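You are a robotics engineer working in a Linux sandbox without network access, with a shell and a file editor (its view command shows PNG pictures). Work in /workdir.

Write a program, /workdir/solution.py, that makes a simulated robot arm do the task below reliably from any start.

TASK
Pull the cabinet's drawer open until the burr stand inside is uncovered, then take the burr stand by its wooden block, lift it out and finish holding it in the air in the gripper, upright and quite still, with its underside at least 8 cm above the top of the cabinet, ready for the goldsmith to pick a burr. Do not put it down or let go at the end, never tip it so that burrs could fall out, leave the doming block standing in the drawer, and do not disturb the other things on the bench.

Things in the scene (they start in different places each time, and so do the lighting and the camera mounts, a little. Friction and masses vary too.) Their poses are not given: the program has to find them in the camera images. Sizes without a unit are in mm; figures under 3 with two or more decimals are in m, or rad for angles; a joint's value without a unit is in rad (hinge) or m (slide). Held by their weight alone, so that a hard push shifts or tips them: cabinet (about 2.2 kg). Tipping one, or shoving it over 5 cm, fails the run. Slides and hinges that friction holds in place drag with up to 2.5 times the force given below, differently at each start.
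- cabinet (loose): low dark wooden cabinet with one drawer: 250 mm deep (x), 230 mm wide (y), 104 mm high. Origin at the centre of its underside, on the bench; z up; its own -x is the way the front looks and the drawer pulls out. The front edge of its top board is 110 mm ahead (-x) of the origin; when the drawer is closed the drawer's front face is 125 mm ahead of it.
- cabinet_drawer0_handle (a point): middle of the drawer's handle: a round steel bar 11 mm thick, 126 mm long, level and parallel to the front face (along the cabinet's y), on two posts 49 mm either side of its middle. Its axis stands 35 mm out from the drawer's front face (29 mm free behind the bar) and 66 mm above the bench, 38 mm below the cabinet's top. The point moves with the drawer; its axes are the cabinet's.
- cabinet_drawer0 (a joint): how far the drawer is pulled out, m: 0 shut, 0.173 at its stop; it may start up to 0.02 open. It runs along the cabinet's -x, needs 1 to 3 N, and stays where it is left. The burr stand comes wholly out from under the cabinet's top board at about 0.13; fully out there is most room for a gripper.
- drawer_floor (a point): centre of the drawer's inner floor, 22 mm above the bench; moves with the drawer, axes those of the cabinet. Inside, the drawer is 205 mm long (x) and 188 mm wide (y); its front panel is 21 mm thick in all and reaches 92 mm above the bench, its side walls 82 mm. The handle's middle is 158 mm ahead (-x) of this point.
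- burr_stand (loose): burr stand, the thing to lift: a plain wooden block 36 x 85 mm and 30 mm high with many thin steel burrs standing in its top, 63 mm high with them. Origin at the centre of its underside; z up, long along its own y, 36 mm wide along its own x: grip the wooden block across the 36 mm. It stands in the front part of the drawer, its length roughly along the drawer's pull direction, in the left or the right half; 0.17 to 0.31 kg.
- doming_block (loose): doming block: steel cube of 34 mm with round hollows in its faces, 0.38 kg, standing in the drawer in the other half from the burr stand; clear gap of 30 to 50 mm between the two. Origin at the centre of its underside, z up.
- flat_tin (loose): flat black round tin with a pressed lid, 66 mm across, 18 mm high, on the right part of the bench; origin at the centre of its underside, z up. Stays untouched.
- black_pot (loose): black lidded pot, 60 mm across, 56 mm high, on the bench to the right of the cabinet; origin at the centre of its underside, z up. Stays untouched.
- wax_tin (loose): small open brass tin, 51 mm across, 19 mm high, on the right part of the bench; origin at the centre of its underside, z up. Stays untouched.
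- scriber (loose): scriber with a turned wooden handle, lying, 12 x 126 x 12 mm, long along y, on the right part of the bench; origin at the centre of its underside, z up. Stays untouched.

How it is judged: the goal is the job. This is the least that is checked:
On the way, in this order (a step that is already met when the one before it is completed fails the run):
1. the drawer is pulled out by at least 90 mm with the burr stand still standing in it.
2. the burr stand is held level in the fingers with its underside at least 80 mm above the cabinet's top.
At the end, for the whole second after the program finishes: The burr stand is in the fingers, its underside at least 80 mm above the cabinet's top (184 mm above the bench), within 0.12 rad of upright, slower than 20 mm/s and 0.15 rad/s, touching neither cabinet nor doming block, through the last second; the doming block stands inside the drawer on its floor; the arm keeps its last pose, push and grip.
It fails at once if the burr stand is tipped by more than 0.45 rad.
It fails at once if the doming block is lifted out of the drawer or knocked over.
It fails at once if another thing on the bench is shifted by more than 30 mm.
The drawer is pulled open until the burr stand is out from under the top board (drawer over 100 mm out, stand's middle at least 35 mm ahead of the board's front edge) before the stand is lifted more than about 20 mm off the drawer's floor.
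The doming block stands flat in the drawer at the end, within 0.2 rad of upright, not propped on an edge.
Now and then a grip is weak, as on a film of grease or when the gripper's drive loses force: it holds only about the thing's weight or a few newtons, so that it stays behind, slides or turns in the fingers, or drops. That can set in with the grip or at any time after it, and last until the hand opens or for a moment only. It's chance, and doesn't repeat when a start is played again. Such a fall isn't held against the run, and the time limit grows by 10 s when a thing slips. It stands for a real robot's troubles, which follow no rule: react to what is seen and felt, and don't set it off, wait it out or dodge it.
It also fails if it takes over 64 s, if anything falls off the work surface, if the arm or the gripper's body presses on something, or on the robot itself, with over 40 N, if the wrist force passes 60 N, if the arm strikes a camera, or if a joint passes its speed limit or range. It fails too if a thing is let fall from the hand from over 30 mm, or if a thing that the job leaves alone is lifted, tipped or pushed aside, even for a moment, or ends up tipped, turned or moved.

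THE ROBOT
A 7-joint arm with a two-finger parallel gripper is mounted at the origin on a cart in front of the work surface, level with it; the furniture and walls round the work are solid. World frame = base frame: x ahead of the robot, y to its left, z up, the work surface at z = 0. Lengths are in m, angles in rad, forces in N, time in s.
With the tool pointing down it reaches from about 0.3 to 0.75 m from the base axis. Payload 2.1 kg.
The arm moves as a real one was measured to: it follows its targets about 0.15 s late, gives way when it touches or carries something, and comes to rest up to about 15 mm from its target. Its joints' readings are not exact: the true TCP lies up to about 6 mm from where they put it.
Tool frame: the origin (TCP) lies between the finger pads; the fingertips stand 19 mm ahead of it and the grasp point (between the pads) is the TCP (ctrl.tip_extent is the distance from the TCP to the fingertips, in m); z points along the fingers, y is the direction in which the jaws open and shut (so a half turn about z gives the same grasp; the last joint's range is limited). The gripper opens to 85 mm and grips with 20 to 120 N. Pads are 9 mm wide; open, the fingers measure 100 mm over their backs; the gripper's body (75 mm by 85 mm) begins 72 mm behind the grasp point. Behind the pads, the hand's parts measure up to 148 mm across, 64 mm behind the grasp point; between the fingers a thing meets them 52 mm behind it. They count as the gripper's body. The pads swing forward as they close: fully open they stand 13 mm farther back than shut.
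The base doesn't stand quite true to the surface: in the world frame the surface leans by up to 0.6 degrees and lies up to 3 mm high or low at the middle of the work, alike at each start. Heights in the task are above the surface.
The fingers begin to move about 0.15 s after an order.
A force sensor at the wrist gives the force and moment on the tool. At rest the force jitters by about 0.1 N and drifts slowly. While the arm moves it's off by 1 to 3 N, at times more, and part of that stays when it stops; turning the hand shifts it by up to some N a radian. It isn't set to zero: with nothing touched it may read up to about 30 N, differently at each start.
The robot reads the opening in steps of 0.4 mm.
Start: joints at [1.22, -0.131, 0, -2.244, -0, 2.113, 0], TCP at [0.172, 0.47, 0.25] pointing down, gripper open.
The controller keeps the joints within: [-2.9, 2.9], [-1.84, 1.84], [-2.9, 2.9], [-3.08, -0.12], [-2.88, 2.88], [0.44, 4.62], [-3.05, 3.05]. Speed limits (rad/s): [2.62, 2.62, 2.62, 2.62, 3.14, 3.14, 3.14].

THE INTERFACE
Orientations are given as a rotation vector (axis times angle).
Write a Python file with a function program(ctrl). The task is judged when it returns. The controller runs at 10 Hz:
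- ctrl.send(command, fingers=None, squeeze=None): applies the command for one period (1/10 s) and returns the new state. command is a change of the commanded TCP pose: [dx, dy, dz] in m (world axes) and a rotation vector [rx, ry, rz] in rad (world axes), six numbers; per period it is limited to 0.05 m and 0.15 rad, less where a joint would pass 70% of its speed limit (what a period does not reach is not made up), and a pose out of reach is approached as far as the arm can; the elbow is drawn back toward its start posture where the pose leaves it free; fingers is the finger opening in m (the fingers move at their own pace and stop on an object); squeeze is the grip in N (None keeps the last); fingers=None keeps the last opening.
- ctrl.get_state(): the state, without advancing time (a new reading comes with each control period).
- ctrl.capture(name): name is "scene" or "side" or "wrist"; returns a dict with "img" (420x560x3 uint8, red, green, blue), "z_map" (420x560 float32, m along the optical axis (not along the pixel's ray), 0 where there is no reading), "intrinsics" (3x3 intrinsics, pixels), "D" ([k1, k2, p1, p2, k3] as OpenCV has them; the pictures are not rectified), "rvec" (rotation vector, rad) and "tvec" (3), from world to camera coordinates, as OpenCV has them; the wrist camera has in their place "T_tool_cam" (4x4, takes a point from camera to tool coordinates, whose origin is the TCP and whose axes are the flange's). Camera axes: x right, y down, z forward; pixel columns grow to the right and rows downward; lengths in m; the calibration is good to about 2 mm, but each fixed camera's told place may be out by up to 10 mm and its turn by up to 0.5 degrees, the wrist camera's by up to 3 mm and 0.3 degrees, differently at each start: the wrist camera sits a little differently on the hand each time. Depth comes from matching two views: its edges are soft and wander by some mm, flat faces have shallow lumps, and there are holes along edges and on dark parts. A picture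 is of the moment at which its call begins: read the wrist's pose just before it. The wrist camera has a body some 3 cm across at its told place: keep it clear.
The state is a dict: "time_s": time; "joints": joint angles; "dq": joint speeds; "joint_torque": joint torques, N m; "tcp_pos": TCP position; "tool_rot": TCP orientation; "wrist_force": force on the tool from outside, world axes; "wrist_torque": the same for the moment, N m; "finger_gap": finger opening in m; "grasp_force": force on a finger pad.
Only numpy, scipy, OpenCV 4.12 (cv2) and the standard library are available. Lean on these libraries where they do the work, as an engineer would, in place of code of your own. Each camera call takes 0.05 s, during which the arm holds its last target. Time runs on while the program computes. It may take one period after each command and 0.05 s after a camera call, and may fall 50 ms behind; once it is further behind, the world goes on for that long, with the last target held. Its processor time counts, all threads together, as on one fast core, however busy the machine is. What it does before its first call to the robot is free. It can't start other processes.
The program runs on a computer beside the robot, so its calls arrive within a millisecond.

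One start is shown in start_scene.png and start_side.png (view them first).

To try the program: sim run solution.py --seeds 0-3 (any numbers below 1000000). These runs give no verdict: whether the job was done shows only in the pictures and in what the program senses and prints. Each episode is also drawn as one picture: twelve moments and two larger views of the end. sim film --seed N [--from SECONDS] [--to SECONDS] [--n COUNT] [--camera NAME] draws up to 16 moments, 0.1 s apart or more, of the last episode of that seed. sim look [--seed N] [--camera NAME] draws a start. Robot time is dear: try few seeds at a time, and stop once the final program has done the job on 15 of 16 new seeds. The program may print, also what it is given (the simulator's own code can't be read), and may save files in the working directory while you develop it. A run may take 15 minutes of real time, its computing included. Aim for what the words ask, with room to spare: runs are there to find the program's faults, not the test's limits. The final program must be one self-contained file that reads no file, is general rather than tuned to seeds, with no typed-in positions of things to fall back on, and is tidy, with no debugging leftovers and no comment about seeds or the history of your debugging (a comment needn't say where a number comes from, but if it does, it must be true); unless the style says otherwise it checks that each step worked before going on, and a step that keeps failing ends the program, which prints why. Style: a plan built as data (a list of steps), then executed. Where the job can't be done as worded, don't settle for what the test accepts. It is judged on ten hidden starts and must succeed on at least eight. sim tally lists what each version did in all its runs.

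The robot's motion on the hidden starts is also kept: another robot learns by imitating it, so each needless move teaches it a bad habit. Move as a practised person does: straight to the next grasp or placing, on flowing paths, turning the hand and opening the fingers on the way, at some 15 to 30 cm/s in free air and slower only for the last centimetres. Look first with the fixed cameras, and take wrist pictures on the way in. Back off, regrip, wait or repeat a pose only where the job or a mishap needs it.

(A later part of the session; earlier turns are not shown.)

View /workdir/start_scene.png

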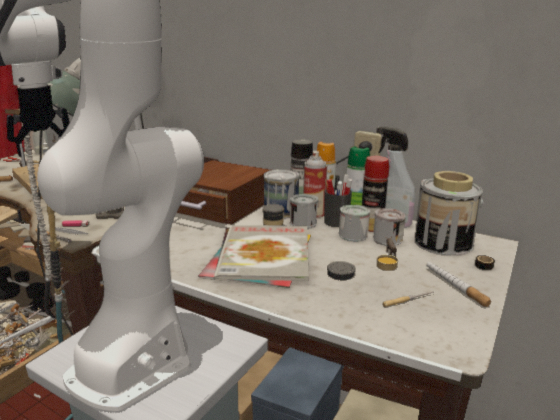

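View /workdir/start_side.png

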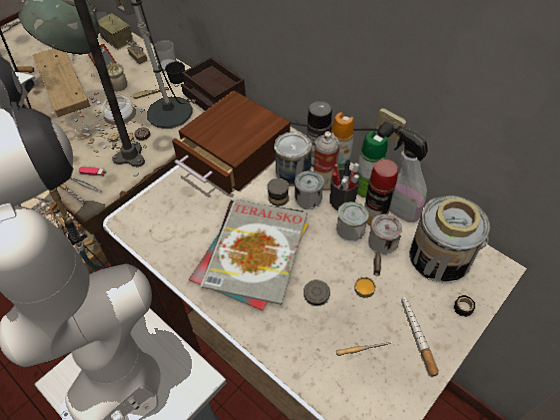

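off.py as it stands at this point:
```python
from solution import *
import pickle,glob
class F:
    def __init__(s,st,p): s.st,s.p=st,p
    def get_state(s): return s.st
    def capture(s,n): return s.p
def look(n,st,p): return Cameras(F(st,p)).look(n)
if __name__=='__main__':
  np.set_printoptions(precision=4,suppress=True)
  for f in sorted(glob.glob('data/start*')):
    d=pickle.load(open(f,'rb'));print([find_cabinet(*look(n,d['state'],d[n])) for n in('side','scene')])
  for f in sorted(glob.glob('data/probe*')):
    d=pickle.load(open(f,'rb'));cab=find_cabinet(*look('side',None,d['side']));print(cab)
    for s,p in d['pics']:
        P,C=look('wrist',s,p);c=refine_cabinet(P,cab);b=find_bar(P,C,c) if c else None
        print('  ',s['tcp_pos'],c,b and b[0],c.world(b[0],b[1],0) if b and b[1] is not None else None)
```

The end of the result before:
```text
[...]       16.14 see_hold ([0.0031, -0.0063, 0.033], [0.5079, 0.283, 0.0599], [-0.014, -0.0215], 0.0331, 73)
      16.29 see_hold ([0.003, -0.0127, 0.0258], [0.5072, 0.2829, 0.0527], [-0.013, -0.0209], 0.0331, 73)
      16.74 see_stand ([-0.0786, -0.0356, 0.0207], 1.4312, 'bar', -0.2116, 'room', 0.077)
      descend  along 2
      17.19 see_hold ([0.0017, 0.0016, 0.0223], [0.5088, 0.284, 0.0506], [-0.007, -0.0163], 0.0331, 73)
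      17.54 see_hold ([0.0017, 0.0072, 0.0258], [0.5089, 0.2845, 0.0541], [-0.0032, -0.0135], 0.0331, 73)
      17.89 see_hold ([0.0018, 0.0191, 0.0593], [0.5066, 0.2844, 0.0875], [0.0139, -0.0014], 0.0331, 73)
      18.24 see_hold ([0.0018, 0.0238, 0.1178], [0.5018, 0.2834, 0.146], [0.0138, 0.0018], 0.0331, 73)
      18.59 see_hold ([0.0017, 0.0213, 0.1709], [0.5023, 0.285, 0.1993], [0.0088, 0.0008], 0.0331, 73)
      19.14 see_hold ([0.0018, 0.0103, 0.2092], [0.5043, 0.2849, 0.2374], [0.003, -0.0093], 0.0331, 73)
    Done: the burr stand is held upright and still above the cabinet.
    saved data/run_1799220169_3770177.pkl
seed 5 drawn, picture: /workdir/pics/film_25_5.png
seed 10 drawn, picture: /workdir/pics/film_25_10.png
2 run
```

```bash
cd /workdir; cat > t7.py <<'E'
from off import *
np.set_printoptions(precision=3,suppress=True,linewidth=200)
for f in sorted(glob.glob('data/run*')+glob.glob('old/run_17992195*')):
    d=pickle.load(open(f,'rb'));pk=d['pics'];P,C=look(*pk[0]);cab=find_cabinet(P,C)
    L=cab.local(P);m=(abs(L[...,0]-.12)<.08)&(abs(L[...,1])<.08)&(L[...,2]>.07);c=np.median(C[m],0)
    out='top R/G %.2f G/B %.2f z %.3f'%(c[0]/c[1],c[1]/c[2],np.median(L[m,2]))
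    P,C=look(*pk[2]);cab=refine_cabinet(P,cab);b=find_bar(P,C,cab);y=b[1] or find_bar(*look(*pk[1]),cab)[1] or 0;cab=Frame(cab.world(0,y,0),cab.yaw)
    L=cab.local(P);m=(abs(L[...,0]-b[0])<.003)&(abs(L[...,2]-.07)<.004);out+=' bar R/B %s'%np.percentile(C[m,0]/C[m,2],[50,95])
    n,s,p=[x for x in pk if x[1]['grasp_force']>50][0];P,C=look(n,s,p)
    R=Rotation.from_rotvec(s['tool_rot']).as_matrix();L=(P-s['tcp_pos'])@R;m=(abs(L[...,0])<.03)&(abs(L[...,1])<.012)&(abs(L[...,2]+.003)<.003)
    out+=' block R/B %s'%np.percentile(C[m,0]/C[m,2],[25,50,75])
    n,s,p=[x for x in pk if x[1]['grasp_force']>50 and x[1]['tcp_pos'][2]>.12][0];c2=refine_cabinet(look(n,s,p)[0],cab)
    print(out,'moved',c2 and (cab.local(c2.origin)[0].round(4),round(c2.yaw-cab.yaw,3)))
E
python3 t7.py; python3 - <<'E'
import pickle,numpy as np
d=pickle.load(open('/workdir/data/run_1799219920_3146075.pkl','rb'))
t=np.array([l[3]['time_s'] for l in d['log']]);p=np.array([l[3]['tcp_pos'] for l in d['log']])
print(' '.join('%.1f:%d'%(a,b) for a,b in zip(t[1:],np.linalg.norm(np.diff(p,axis=0),axis=1)/np.diff(t)*100)))
E
```

```bash
cd /workdir; cat solution.py
```

```text
top R/G 1.76 G/B 1.66 z 0.102 bar R/B [1.042 1.051] block R/B [1.762 1.795 1.826] moved (np.float64(-0.0009), np.float64(-0.011))
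top R/G 1.70 G/B 1.62 z 0.107 bar R/B [1.073 1.085] block R/B [1.7   1.742 1.781] moved (np.float64(-0.0025), np.float64(-0.013))
top R/G 1.75 G/B 1.58 z 0.092 bar R/B [1.045 1.06 ] block R/B [1.771 1.81  1.85 ] moved (np.float64(-0.0008), np.float64(-0.02))
top R/G 1.81 G/B 1.67 z 0.098 bar R/B [1.138 1.147] block R/B [1.965 2.    2.045] moved (np.float64(-0.001), np.float64(-0.005))
top R/G 1.73 G/B 1.72 z 0.100 bar R/B [1.128 1.139] block R/B [1.909 1.964 2.   ] moved (np.float64(-0.001), np.float64(-0.025))
top R/G 1.77 G/B 1.81 z 0.107 bar R/B [1.104 1.123] block R/B [1.868 1.914 1.967] moved (np.float64(-0.0021), np.float64(-0.022))
top R/G 1.72 G/B 1.53 z 0.109 bar R/B [1.069 1.078] block R/B [1.875 1.931 1.969] moved (np.float64(-0.0007), np.float64(-0.016))
top R/G 1.77 G/B 1.81 z 0.107 bar R/B [1.104 1.123] block R/B [1.868 1.914 1.954] moved (np.float64(-0.0024), np.float64(-0.025))
top R/G 1.77 G/B 1.81 z 0.107 bar R/B [1.107 1.124] block R/B [1.889 1.922 1.968] moved (np.float64(-0.0019), np.float64(-0.028))
top R/G 1.73 G/B 1.62 z 0.092 bar R/B [1.072 1.091] block R/B [1.647 1.673 1.704] moved (np.float64(-0.0013), np.float64(-0.025))
0.2:1 0.3:8 0.5:17 0.6:25 0.7:29 0.8:28 0.8:27 0.9:28 1.1:29 1.1:31 1.2:30 1.4:30 1.4:29 1.6:25 1.8:15 1.9:12 2.0:13 2.1:9 2.2:10 2.3:13 2.4:14 2.5:13 2.6:10 2.7:5 2.8:0 2.9:0 3.0:0 3.1:0 3.2:0 3.3:4 3.4:12 3.5:17 3.6:18 3.7:17 3.8:16 3.9:16 4.0:16 4.1:15 4.2:13 4.3:8 4.4:3 4.5:0 4.6:2 4.7:0 4.8:1 4.9:8 5.0:16 5.2:19 5.3:9 5.4:7 5.5:15 5.6:24 5.8:25 5.9:11 6.0:7 6.1:9 6.2:7 6.3:5 6.5:10 6.5:13 6.7:14 6.8:14 6.8:12 7.0:11 7.0:9 7.2:4 7.2:0 7.3:1 7.5:1 7.6:0 7.7:0 7.8:0 8.0:3 8.1:6 8.2:13 8.3:19 8.4:16 8.5:14 8.7:16 8.8:13 8.8:15 9.0:17 9.1:11 9.2:7 9.3:3 9.4:0
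```

```text
"""Open the cabinet's drawer, lift the burr stand out and hold it up."""
from collections import Counter, deque, namedtuple
from dataclasses import dataclass

import cv2
import numpy as np
from scipy.spatial.transform import Rotation
from scipy.stats import siegelslopes

cv2.setNumThreads(1)

PERIOD = 0.1

# Cabinet, in m. Its frame here has the origin on the top board's front edge.
CABINET_TOP = 0.104
BOARD_SIZE = 0.235
BAR_AHEAD = 0.050         # handle ahead of the board's edge with the drawer shut
BAR_HEIGHT = 0.066
BAR_THICK = 0.011
BAR_LENGTH = 0.126
DRAWER_GOAL = 0.166       # a little short of the stop
DRAWER_ENOUGH = 0.145
DRAWER_FLOOR = 0.022
DRAWER_HALF_WIDTH = 0.094
BAR_TO_INSIDE = 0.056     # handle's axis to the inner face of the front panel

# Burr stand, in m.
BLOCK_WIDTH = 0.036
BLOCK_LENGTH = 0.085
BLOCK_HEIGHT = 0.030
STAND_HEIGHT = 0.063

# Grasps. Heights are the TCP's, in m; squeezes are in N.
BAR_GRIP_HEIGHT = BAR_HEIGHT + 0.009
BAR_OPENING = 0.032
BAR_SQUEEZE = 20
BLOCK_GRIP_HEIGHT = 0.026  # above the stand's underside
BLOCK_OPENING = 0.060
BLOCK_SQUEEZE = 70
CLEAR_HEIGHT = 0.120      # the fingertips pass over the front panel and the burrs
LEAST_HEIGHT = CABINET_TOP + 0.080
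HOLD_HEIGHT = LEAST_HEIGHT + 0.030
BUMP_FORCE = 8
PULL_FORCE = 18
MAX_FAILURES = 3


class StepFailed(Exception):
    """A step did not have the effect it should have."""


def require(condition, why):
    if not condition:
        raise StepFailed(why)


# ---------------------------------------------------------------- perception

def turn(yaw):
    return Rotation.from_euler("z", yaw).as_matrix()


@dataclass
class Frame:
    """A level frame: origin in the world and heading of its x axis."""
    origin: np.ndarray
    yaw: float

    def local(self, points):
        return (points - self.origin) @ turn(self.yaw)

    def world(self, x, y, z):
        return self.origin + turn(self.yaw) @ [x, y, z]


class Cameras:
    """Turns pictures into coloured point grids in the world frame."""
    STRIDE = 2

    def __init__(self, ctrl):
        self.ctrl = ctrl
        self.rays = {}

    def look(self, name):
        """Returns points (NaN where there is no depth) and their colours."""
        state = self.ctrl.get_state()
        shot = self.ctrl.capture(name)
        depth = shot["z_map"][::self.STRIDE, ::self.STRIDE]
        if name not in self.rays:
            rows, cols = np.indices(depth.shape, dtype=np.float32) * self.STRIDE
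            flat = cv2.undistortPoints(np.dstack([cols, rows]).reshape(-1, 1, 2),
                                       shot["intrinsics"], shot["D"])
            self.rays[name] = np.dstack([flat.reshape(*depth.shape, 2), np.ones_like(depth)])
        if name == "wrist":
            tool = Rotation.from_rotvec(state["tool_rot"]).as_matrix()
            rot = tool @ shot["T_tool_cam"][:3, :3]
            eye = tool @ shot["T_tool_cam"][:3, 3] + state["tcp_pos"]
        else:
            rot = Rotation.from_rotvec(shot["rvec"]).as_matrix().T
            eye = -rot @ shot["tvec"]
        points = self.rays[name] * np.where(depth > 0, depth, np.nan)[..., None]
        points = cv2.transform(points, np.c_[rot, eye])
        return points, shot["img"][::self.STRIDE, ::self.STRIDE].astype(np.float32)


def largest_blob(mask, opening):
    mask = cv2.morphologyEx(mask.astype(np.uint8), cv2.MORPH_OPEN, np.ones((opening, opening)))
    count, labels, stats, _ = cv2.connectedComponentsWithStats(mask)
    if count < 2:
        return np.zeros(mask.shape, bool)
    return labels == 1 + np.argmax(stats[1:, cv2.CC_STAT_AREA])


def is_brown(colour):
    red, green, blue = np.moveaxis(colour, -1, 0)
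    return (red > 1.4 * green) & (green > 1.25 * blue)


def is_wood(colour):
    return colour[..., 0] > 1.5 * colour[..., 2]


def find_cabinet(points, colour):
    """Rough cabinet frame from a fixed camera: a brown square at the top's height."""
    mask = (np.abs(points[..., 2] - CABINET_TOP) < 0.03) & is_brown(colour)
    if mask.sum() < 100:
        return None
    mask &= colour[..., 0] > 0.75 * np.median(colour[mask, 0])
    board = points[largest_blob(mask, 3)]
    if len(board) < 100:
        return None
    centre, size, degrees = cv2.minAreaRect(board[:, :2].astype(np.float32))
    if np.abs(np.array(size) - BOARD_SIZE).max() > 0.06:
        return None
    yaw = np.radians((degrees + 45) % 90 - 45)
    return Frame(Frame(np.r_[centre, 0.0], yaw).world(-BOARD_SIZE / 2, 0, 0), yaw)


def refine_cabinet(points, cabinet):
    """Cabinet frame corrected to the top board's height and front edge."""
    x, y, z = np.moveaxis(cabinet.local(points), -1, 0)
    near = (x > -0.05) & (x < 0.10) & (np.abs(y) < 0.11)
    board = near & (x > 0.02) & (np.abs(z - CABINET_TOP) < 0.02)
    if board.sum() < 300:
        return None
    top = np.median(z[board])
    board = largest_blob(near & (np.abs(z - top) < 0.005), 3)
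    strip = np.round(y[board] / 0.005).astype(int)
    strips = np.unique(strip)[1:-1]
    if len(strips) < 20:
        return None
    edge = np.array([x[board][strip == s].min() for s in strips])
    across = strips * 0.005
    slope, ahead = siegelslopes(edge, across)
    straight = np.abs(ahead + slope * across - edge) < 0.0025
    if straight.sum() < 20 or abs(slope) > 0.2:
        return None
    slope, ahead = np.polyfit(across[straight], edge[straight], 1)
    return Frame(cabinet.world(ahead, 0, top - CABINET_TOP), cabinet.yaw - np.arctan(slope))


def find_bar(points, colour, cabinet):
    """The handle's middle (x, y) in the cabinet frame; y is None unless both ends show."""
    x, y, z = np.moveaxis(cabinet.local(points), -1, 0)
    steel = ((np.abs(z - BAR_HEIGHT - 0.004) < 0.005) & (x < -0.03) & (x > -0.25)
             & (np.abs(y) < 0.11) & ~is_wood(colour))
    x, y = x[steel], y[steel]
    if len(x) < 80:
        return None
    counts, edges = np.histogram(x, np.arange(-0.25, -0.03, 0.001))
    middle = edges[np.argmax(np.convolve(counts, np.ones(9), "same"))]
    bar = np.abs(x - middle) < 0.008
    right, left = np.percentile(y[bar], [0.5, 99.5])
    if left - right < 0.5 * BAR_LENGTH:
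        return None
    whole = abs(left - right - BAR_LENGTH) < 0.012
    return np.median(x[bar]), (left + right) / 2 if whole else None


def fit_block(top, floor):
    """Centre, heading of the long side and filled share of the block's outline.

    The outline is laid where it covers most of the top face and least of the floor.
    """
    size, middle = 160, np.median(top, axis=0)

    def raster(xy, closing):
        cells = np.round((xy - middle) * 1000).astype(int) + size // 2
        cells = cells[((cells >= 0) & (cells < size)).all(axis=1)]
        image = np.zeros((size, size), np.float32)
        image[cells[:, 1], cells[:, 0]] = 1
        image = cv2.morphologyEx(image, cv2.MORPH_CLOSE, np.ones((closing, closing)))
        return cv2.morphologyEx(image, cv2.MORPH_OPEN, np.ones((3, 3)))

    evidence = cv2.GaussianBlur(raster(top, 3) - raster(floor, 3), None, 1.5)
    outline = round(BLOCK_LENGTH * 1000), round(BLOCK_WIDTH * 1000) + 1

    def place(degrees):
        warp = cv2.getRotationMatrix2D((size // 2, size // 2), degrees, 1)
        cover = cv2.blur(cv2.warpAffine(evidence, warp, (size, size)), outline)
        _, share, _, cell = cv2.minMaxLoc(cover)
        return share, degrees, tuple(cv2.invertAffineTransform(warp) @ [*cell, 1])

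    rough = max(map(place, np.arange(0.0, 180.0, 10.0)))[1]
    share, degrees, cell = max(map(place, rough + np.arange(-8.0, 8.5, 1.0)))
    return middle + (np.array(cell) - size // 2) / 1000, np.radians(degrees), share


def find_stand(points, colour, cabinet, bar_x):
    """Frame of the upright stand in the drawer: origin on its underside, x along its length."""
    local = cabinet.local(points)
    x, y, z = np.moveaxis(local, -1, 0)
    inside = (x > bar_x + BAR_TO_INSIDE + 0.003) & (x < 0) & (np.abs(y) < DRAWER_HALF_WIDTH - 0.003)
    floor = inside & (np.abs(z - DRAWER_FLOOR) < 0.008)
    if floor.sum() < 500:
        return None
    level = np.median(z[floor])
    top = inside & (np.abs(z - level - BLOCK_HEIGHT - 0.001) < 0.005) & is_wood(colour)
    if top.sum() < 200:
        return None
    centre, heading, share = fit_block(local[top, :2], local[floor, :2])
    stand = Frame(cabinet.world(*centre, level), cabinet.yaw + heading)
    x, y, z = np.moveaxis(stand.local(points[inside]), -1, 0)
    burrs = ((np.abs(x) < BLOCK_LENGTH / 2) & (np.abs(y) < BLOCK_WIDTH / 2)
             & (z > BLOCK_HEIGHT + 0.015) & (z < STAND_HEIGHT + 0.005))
    return stand if share > 0.3 and burrs.sum() > 20 else None


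# The block's top over the TCP, its slope lengthwise, and the world height of its underside.
Hold = namedtuple("Hold", "top slope underside")


def measure_hold(points, colour, hand):
    """How the block sits in the hand, or None if it is not there."""
    x, y, z = hand.local(points[is_wood(colour)]).T
    between = (np.abs(y) < 0.012) & (z > -0.05) & (z < 0.03)
    x, z = x[between], z[between]
    slices = [(at, z[np.abs(x - at) < 0.003]) for at in np.arange(-0.030, 0.031, 0.006)]
    # The lower readings of a slice are the wood between the burrs.
    profile = [(at, np.percentile(heights, 25)) for at, heights in slices if len(heights) > 30]
    if len(profile) < 5:
        return None
    along, height = np.transpose(profile)
    slope, middle = siegelslopes(height, along)
    return Hold(middle, slope, hand.origin[2] + middle - BLOCK_HEIGHT)


# -------------------------------------------------------------------- motion

def steer(gap, velocity, speed, acceleration):
    """Next velocity of a set point that runs to its goal and brakes in time."""
    distance = np.linalg.norm(gap)
    change = acceleration * PERIOD
    braking = np.sqrt(change ** 2 / 4 + 2 * acceleration * distance) - change / 2
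    wanted = gap / max(distance, 1e-9) * min(speed, braking, distance / PERIOD)
    excess = np.linalg.norm(wanted - velocity) / (1.5 * change)
    return velocity + (wanted - velocity) / max(excess, 1.0)


class Arm:
    """Runs a smooth set point (x, y, z, yaw) toward goals that may change on the way."""

    def __init__(self, ctrl):
        self.ctrl = ctrl
        self.state = ctrl.get_state()
        self.setpoint = np.r_[self.position, self.yaw]
        self.velocity = np.zeros(4)
        self.recent = deque([self.setpoint] * 3, maxlen=3)
        self.trim = np.zeros(4)
        self.sense = 0.0      # +1 after going up, -1 after going down
        self.pitch = 0.0      # lean about the jaws' axis, to level what is held
        self.sent = self.position.copy(), self.rotation

    @property
    def position(self):
        return self.state["tcp_pos"]

    @property
    def rotation(self):
        return Rotation.from_rotvec(self.state["tool_rot"])

    @property
    def yaw(self):
        axis = self.rotation.apply([1, 0, 0])
        return np.arctan2(axis[1], axis[0])

    @property
    def bound_for(self):
        """Where the TCP will be once it has caught up with what was sent."""
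        return self.position + (self.setpoint - self.recent[0])[:3]

    @property
    def gap(self):
        return self.state["finger_gap"]

    @property
    def grip_force(self):
        return self.state["grasp_force"]

    @property
    def force(self):
        return self.state["wrist_force"]

    def step(self, goal, yaw, speed=0.28, climb=0.2, trim=True, **grip):
        """One period toward the goal; trim takes up the arm's standing error in free air."""
        gap = np.r_[goal, yaw] - self.setpoint
        for axes, top, acceleration in ((slice(0, 2), speed, 0.45), (slice(2, 3), climb, 0.5),
                                        (slice(3, 4), 1.3, 3.0)):
            self.velocity[axes] = steer(gap[axes], self.velocity[axes], top, acceleration)
        self.setpoint = self.setpoint + self.velocity * PERIOD
        if trim:
            steady = np.ptp(self.recent, axis=0) < [0.003, 0.003, 0.003, 0.02]
            error = self.recent[0] - np.r_[self.position, self.yaw]
            limit = np.array([0.012, 0.012, 0.0, 0.04])
            self.trim = np.clip(self.trim + 0.15 * steady * error, -limit, limit)
        self.recent.append(self.setpoint)
        target = self.setpoint + self.trim
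        position = target[:3] + self.friction_lead()
        rotation = Rotation.from_euler("xyz", [np.pi, self.pitch, target[3]])
        command = np.r_[position - self.sent[0], (rotation * self.sent[1].inv()).as_rotvec()]
        self.sent = position, rotation
        self.state = self.ctrl.send(command, **grip)

    def friction_lead(self):
        """Offset against joint friction, which draws the TCP inward when it goes down and
        outward when it goes up."""
        self.sense = np.clip(self.sense + self.velocity[2] / 0.12, -1, 1)
        outward = np.r_[self.setpoint[:2], 0] / np.linalg.norm(self.setpoint[:2])
        return -outward * (0.005 * self.sense + 0.02 * self.velocity[2])

    def stay(self, **grip):
        self.step(self.setpoint[:3], self.setpoint[3], trim=False, **grip)

    def halt(self):
        """Stops the set point, and stops pressing down."""
        self.velocity[:] = 0.0
        self.setpoint = np.r_[self.setpoint[:2], max(self.setpoint[2], self.position[2]),
                              self.setpoint[3]]

    def drop_offsets(self):
        """Takes trim and lead into the set point, for a level move in contact."""
        self.setpoint = np.r_[self.sent[0], self.setpoint[3]]
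        self.recent.extend([self.setpoint] * 3)
        self.trim[:3], self.velocity[:], self.sense = 0.0, 0.0, 0.0

    def close(self, squeeze):
        """Closes the fingers until they have the squeeze or stand still."""
        opening = self.gap
        for _ in range(15):
            before = self.gap
            self.stay(fingers=0.0, squeeze=squeeze)
            stopped = self.gap < opening - 0.004 and before - self.gap < 0.001
            if stopped or self.grip_force > 0.9 * squeeze:
                return

    def open(self, opening):
        """Opens the fingers until they are nearly there."""
        for _ in range(15):
            if self.gap > opening - 0.005:
                return
            self.stay(fingers=opening)


# ------------------------------------------------------------------- the job

class Job:
    """What is known of the scene, and the actions that the plan is made of."""

    def __init__(self, ctrl):
        self.arm = Arm(ctrl)
        self.cameras = Cameras(ctrl)
        self.cabinet = None
        self.bar_x = -BAR_AHEAD
        self.stand = None
        self.first_hold = None

    # Looking

    def see_bar(self):
        points, colour = self.cameras.look("wrist")
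        self.cabinet = refine_cabinet(points, self.cabinet) or self.cabinet
        bar = find_bar(points, colour, self.cabinet)
        if bar is None:
            return False
        self.bar_x, bar_y = bar
        if bar_y is not None:
            self.cabinet = Frame(self.cabinet.world(0, bar_y, 0), self.cabinet.yaw)
        return True

    def see_stand(self):
        stand = find_stand(*self.cameras.look("wrist"), self.cabinet, self.bar_x)
        if stand is None:
            return False
        # Of the two headings that give the same grasp, take the one nearer the hand's.
        stand.yaw += np.pi * round((self.arm.yaw - 0.4 - stand.yaw) / np.pi)
        self.stand = stand
        return True

    def see_hold(self):
        hand = Frame(self.arm.position, self.arm.yaw)
        return measure_hold(*self.cameras.look("wrist"), hand)

    # Shared moves

    def bar_grasp(self):
        return Frame(self.cabinet.world(self.bar_x, 0, BAR_GRIP_HEIGHT),
                     self.cabinet.yaw + np.pi / 2)

    def stand_grasp(self):
        return Frame(self.stand.world(0, 0, BLOCK_GRIP_HEIGHT), self.stand.yaw)

    def travel(self, grasp, see, opening, leeway):
        """Arcs to above grasp(), which see() corrects with pictures on the way.

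        Returns as soon as the hand can go on down; leeway is how far off it may then be
        along the thing.
        """
        arm = self.arm
        picture_at = [0.10, 0.05, 0.02]
        seen = False
        for _ in range(60):
            goal = grasp()
            distance = np.hypot(*goal.local(arm.position)[:2]) + 0.1 * abs(arm.yaw - goal.yaw)
            due = [mark for mark in picture_at if distance < mark]
            if due or not (seen or picture_at):
                picture_at = picture_at[len(due):]
                seen = see() or seen
                goal = grasp()
            along, across, _ = np.abs(goal.local(arm.bound_for))
            if (seen and across < 0.005 and along < leeway and distance < 0.03
                    and abs(arm.yaw - goal.yaw) < 0.08):
                return
            clear = self.cabinet.origin[2] + CLEAR_HEIGHT
            height = min(clear + 0.012 + 0.4 * distance, max(arm.setpoint[2], clear + 0.025))
            arm.step(np.r_[goal.origin[:2], height], goal.yaw, fingers=opening)
        raise StepFailed("could not line up with it" if seen else "the wrist camera does not see it")

    def descend(self, grasp, opening, leeway):
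        """Down onto the grasp, only while the fingers are centred on it and meet nothing."""
        arm = self.arm
        force_before = arm.force
        for _ in range(40):
            along, across, above = grasp.local(arm.position)
            if above < 0.006 and abs(across) < 0.005 and abs(along) < leeway:
                return
            require(np.linalg.norm(arm.force - force_before) < BUMP_FORCE,
                    "the hand met something on the way down")
            off_centre = abs(across) > 0.006 and 0.015 < above < 0.075
            height = arm.setpoint[2] if off_centre else grasp.origin[2]
            arm.step(np.r_[grasp.origin[:2], height], grasp.yaw, climb=0.13, fingers=opening)
        raise StepFailed("the hand does not arrive at the grasp")

    def reach(self, grasp, see, opening, leeway):
        """Takes the open fingers to grasp(); over the top unless they are astride it already."""
        astride = (np.all(np.abs(grasp().local(self.arm.position)) < [0.02, 0.008, 0.015])
                   and abs(self.arm.yaw - grasp().yaw) < 0.15)
        if not astride:
            self.rise()
            self.travel(grasp, see, opening, leeway)
        self.descend(grasp(), opening, leeway)

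    def in_the_clear(self):
        """Whether the hand is high enough to start moving sideways."""
        clear = self.cabinet.origin[2] + CLEAR_HEIGHT
        return self.arm.position[2] > clear - 0.025 and self.arm.bound_for[2] > clear

    def rise(self):
        arm = self.arm
        goal = np.r_[arm.setpoint[:2], self.cabinet.origin[2] + CLEAR_HEIGHT + 0.025]
        for _ in range(20):
            if self.in_the_clear():
                return
            arm.step(goal, arm.setpoint[3])

    def check_grip(self):
        require(abs(self.arm.gap - BLOCK_WIDTH) < 0.006, "the block is not between the fingers")
        require(self.arm.grip_force > 0.6 * BLOCK_SQUEEZE, "the grip is weak")

    def check_hold(self):
        """The stand's hold; fails if it has slid or turned in the fingers."""
        hold = self.see_hold()
        require(hold, "the stand is gone from the fingers")
        require(self.first_hold.top - hold.top < 0.004, "the stand slid in the fingers")
        require(abs(hold.slope) < 0.08, "the stand turned in the fingers")
        return hold

    # Steps

    def locate_cabinet(self):
        self.cabinet = find_cabinet(*self.cameras.look("side"))
        require(self.cabinet, "no cabinet top in the side camera's picture")

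    def reach_handle(self):
        self.reach(self.bar_grasp, self.see_bar, BAR_OPENING, leeway=0.02)

    def grip_handle(self):
        self.arm.close(BAR_SQUEEZE)
        require(abs(self.arm.gap - BAR_THICK) < 0.005, "the handle is not between the fingers")

    def pull_drawer(self):
        arm = self.arm
        arm.drop_offsets()
        _, y, z = self.cabinet.local(arm.setpoint[:3])
        end = -BAR_AHEAD - DRAWER_GOAL
        goal = self.cabinet.world(end, y, z)
        force_before = arm.force
        for _ in range(40):
            arm.step(goal, arm.setpoint[3], speed=0.16, trim=False)
            self.bar_x = self.cabinet.local(arm.position)[0]
            require(abs(arm.gap - BAR_THICK) < 0.006, "the handle slipped from the fingers")
            blocked = np.linalg.norm(arm.force - force_before) > PULL_FORCE
            if blocked:
                arm.step(arm.position, arm.setpoint[3], trim=False)
            if blocked or self.bar_x < end + 0.005 or np.allclose(arm.recent[0][:3], goal):
                break
        require(-self.bar_x - BAR_AHEAD > DRAWER_ENOUGH, "the drawer does not come out")

    def release_handle(self):
        self.arm.open(BAR_OPENING)
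        self.rise()
        bar = find_bar(*self.cameras.look("wrist"), self.cabinet)
        require(bar, "the handle is not seen after the pull")
        self.bar_x = bar[0]
        require(-self.bar_x - BAR_AHEAD > DRAWER_ENOUGH, "the drawer is not far enough out")

    def locate_stand(self):
        """Looks for the stand, moving up and over the drawer until it shows."""
        arm = self.arm
        above = self.cabinet.world((self.bar_x + BAR_TO_INSIDE) / 2, 0, CLEAR_HEIGHT + 0.025)
        for _ in range(6):
            if self.in_the_clear():
                arm.step(above, arm.setpoint[3])
            if self.see_stand():
                return
            self.rise()
        raise StepFailed("no upright burr stand is seen in the drawer")

    def reach_stand(self):
        self.reach(self.stand_grasp, self.see_stand, BLOCK_OPENING, leeway=0.006)

    def grip_stand(self):
        self.arm.close(BLOCK_SQUEEZE)
        self.check_grip()
        self.first_hold = self.see_hold()
        require(self.first_hold, "the block is not seen between the fingers")

    def lift_stand(self):
        arm = self.arm
        goal = np.r_[arm.setpoint[:2], self.cabinet.origin[2] + HOLD_HEIGHT + BLOCK_GRIP_HEIGHT]
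        for count in range(1, 40):
            arm.step(goal, arm.setpoint[3], climb=0.07 if count <= 3 else 0.18)
            self.check_grip()
            if arm.position[2] > goal[2] - 0.008:
                return
            if count % 3 == 0:
                arm.pitch = np.clip(arm.pitch + 0.5 * self.check_hold().slope, -0.04, 0.04)
        raise StepFailed("the arm does not reach the holding height")

    def hold_still(self):
        arm = self.arm
        for _ in range(20):
            before = arm.position, arm.rotation
            arm.stay()
            self.check_grip()
            if (np.linalg.norm(arm.position - before[0]) < 0.006 * PERIOD
                    and (arm.rotation * before[1].inv()).magnitude() < 0.04 * PERIOD):
                height = self.check_hold().underside - self.cabinet.origin[2]
                require(height > LEAST_HEIGHT + 0.01, "the stand hangs too low")
                return
        raise StepFailed("the arm does not come to rest")

    # Recoveries

    def wait_a_moment(self):
        self.arm.stay()

    def back_off_handle(self):
        self.arm.open(BAR_OPENING)
        self.rise()

    def release_stand(self):
        self.arm.open(BLOCK_OPENING)

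    def set_stand_back(self):
        """Lowers the stand to the drawer's floor, if it is still in the hand, and lets go."""
        arm = self.arm
        arm.pitch = 0.0
        force_before = arm.force
        for _ in range(30):
            hold = self.see_hold()
            if hold is None or arm.force[2] - force_before[2] > BUMP_FORCE:
                break
            air = hold.underside - self.first_hold.underside - abs(hold.slope) * BLOCK_LENGTH / 2
            left_behind = self.first_hold.top - hold.top > 0.008
            rising = arm.setpoint[2] > arm.position[2] + 0.003
            if air < 0.003 and (left_behind or not rising):
                break
            goal = np.r_[arm.setpoint[:2], arm.position[2] - max(air, 0.0)]
            arm.step(goal, arm.setpoint[3], climb=0.3 if air > 0.06 else 0.1)
        arm.halt()
        self.release_stand()


# When a step fails, its recovery is run and the plan goes on at the step named by resume.
Step = namedtuple("Step", "name action recovery resume")

PLAN = [
    Step("locate cabinet", Job.locate_cabinet, Job.wait_a_moment, "locate cabinet"),
    Step("reach handle", Job.reach_handle, Job.back_off_handle, "reach handle"),
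    Step("grip handle", Job.grip_handle, Job.back_off_handle, "reach handle"),
    Step("pull drawer", Job.pull_drawer, Job.back_off_handle, "reach handle"),
    Step("release handle", Job.release_handle, Job.back_off_handle, "reach handle"),
    Step("locate stand", Job.locate_stand, Job.wait_a_moment, "locate stand"),
    Step("reach stand", Job.reach_stand, Job.rise, "locate stand"),
    Step("grip stand", Job.grip_stand, Job.release_stand, "locate stand"),
    Step("lift stand", Job.lift_stand, Job.set_stand_back, "locate stand"),
    Step("hold still", Job.hold_still, Job.set_stand_back, "locate stand"),
]


def program(ctrl):
    job = Job(ctrl)
    names = [step.name for step in PLAN]
    failures = Counter()
    index = 0
    while index < len(PLAN):
        step = PLAN[index]
        try:
            step.action(job)
            index += 1
        except StepFailed as why:
            failures[step.name] += 1
            print(f"{job.arm.state['time_s']:.1f} s: '{step.name}' failed: {why}")
            if failures[step.name] > MAX_FAILURES:
                print(f"Giving up: '{step.name}' keeps failing.")
                return
            job.arm.halt()
            step.recovery(job)
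            index = names.index(step.resume)
    print("Done: the burr stand is held upright and still above the cabinet.")
```

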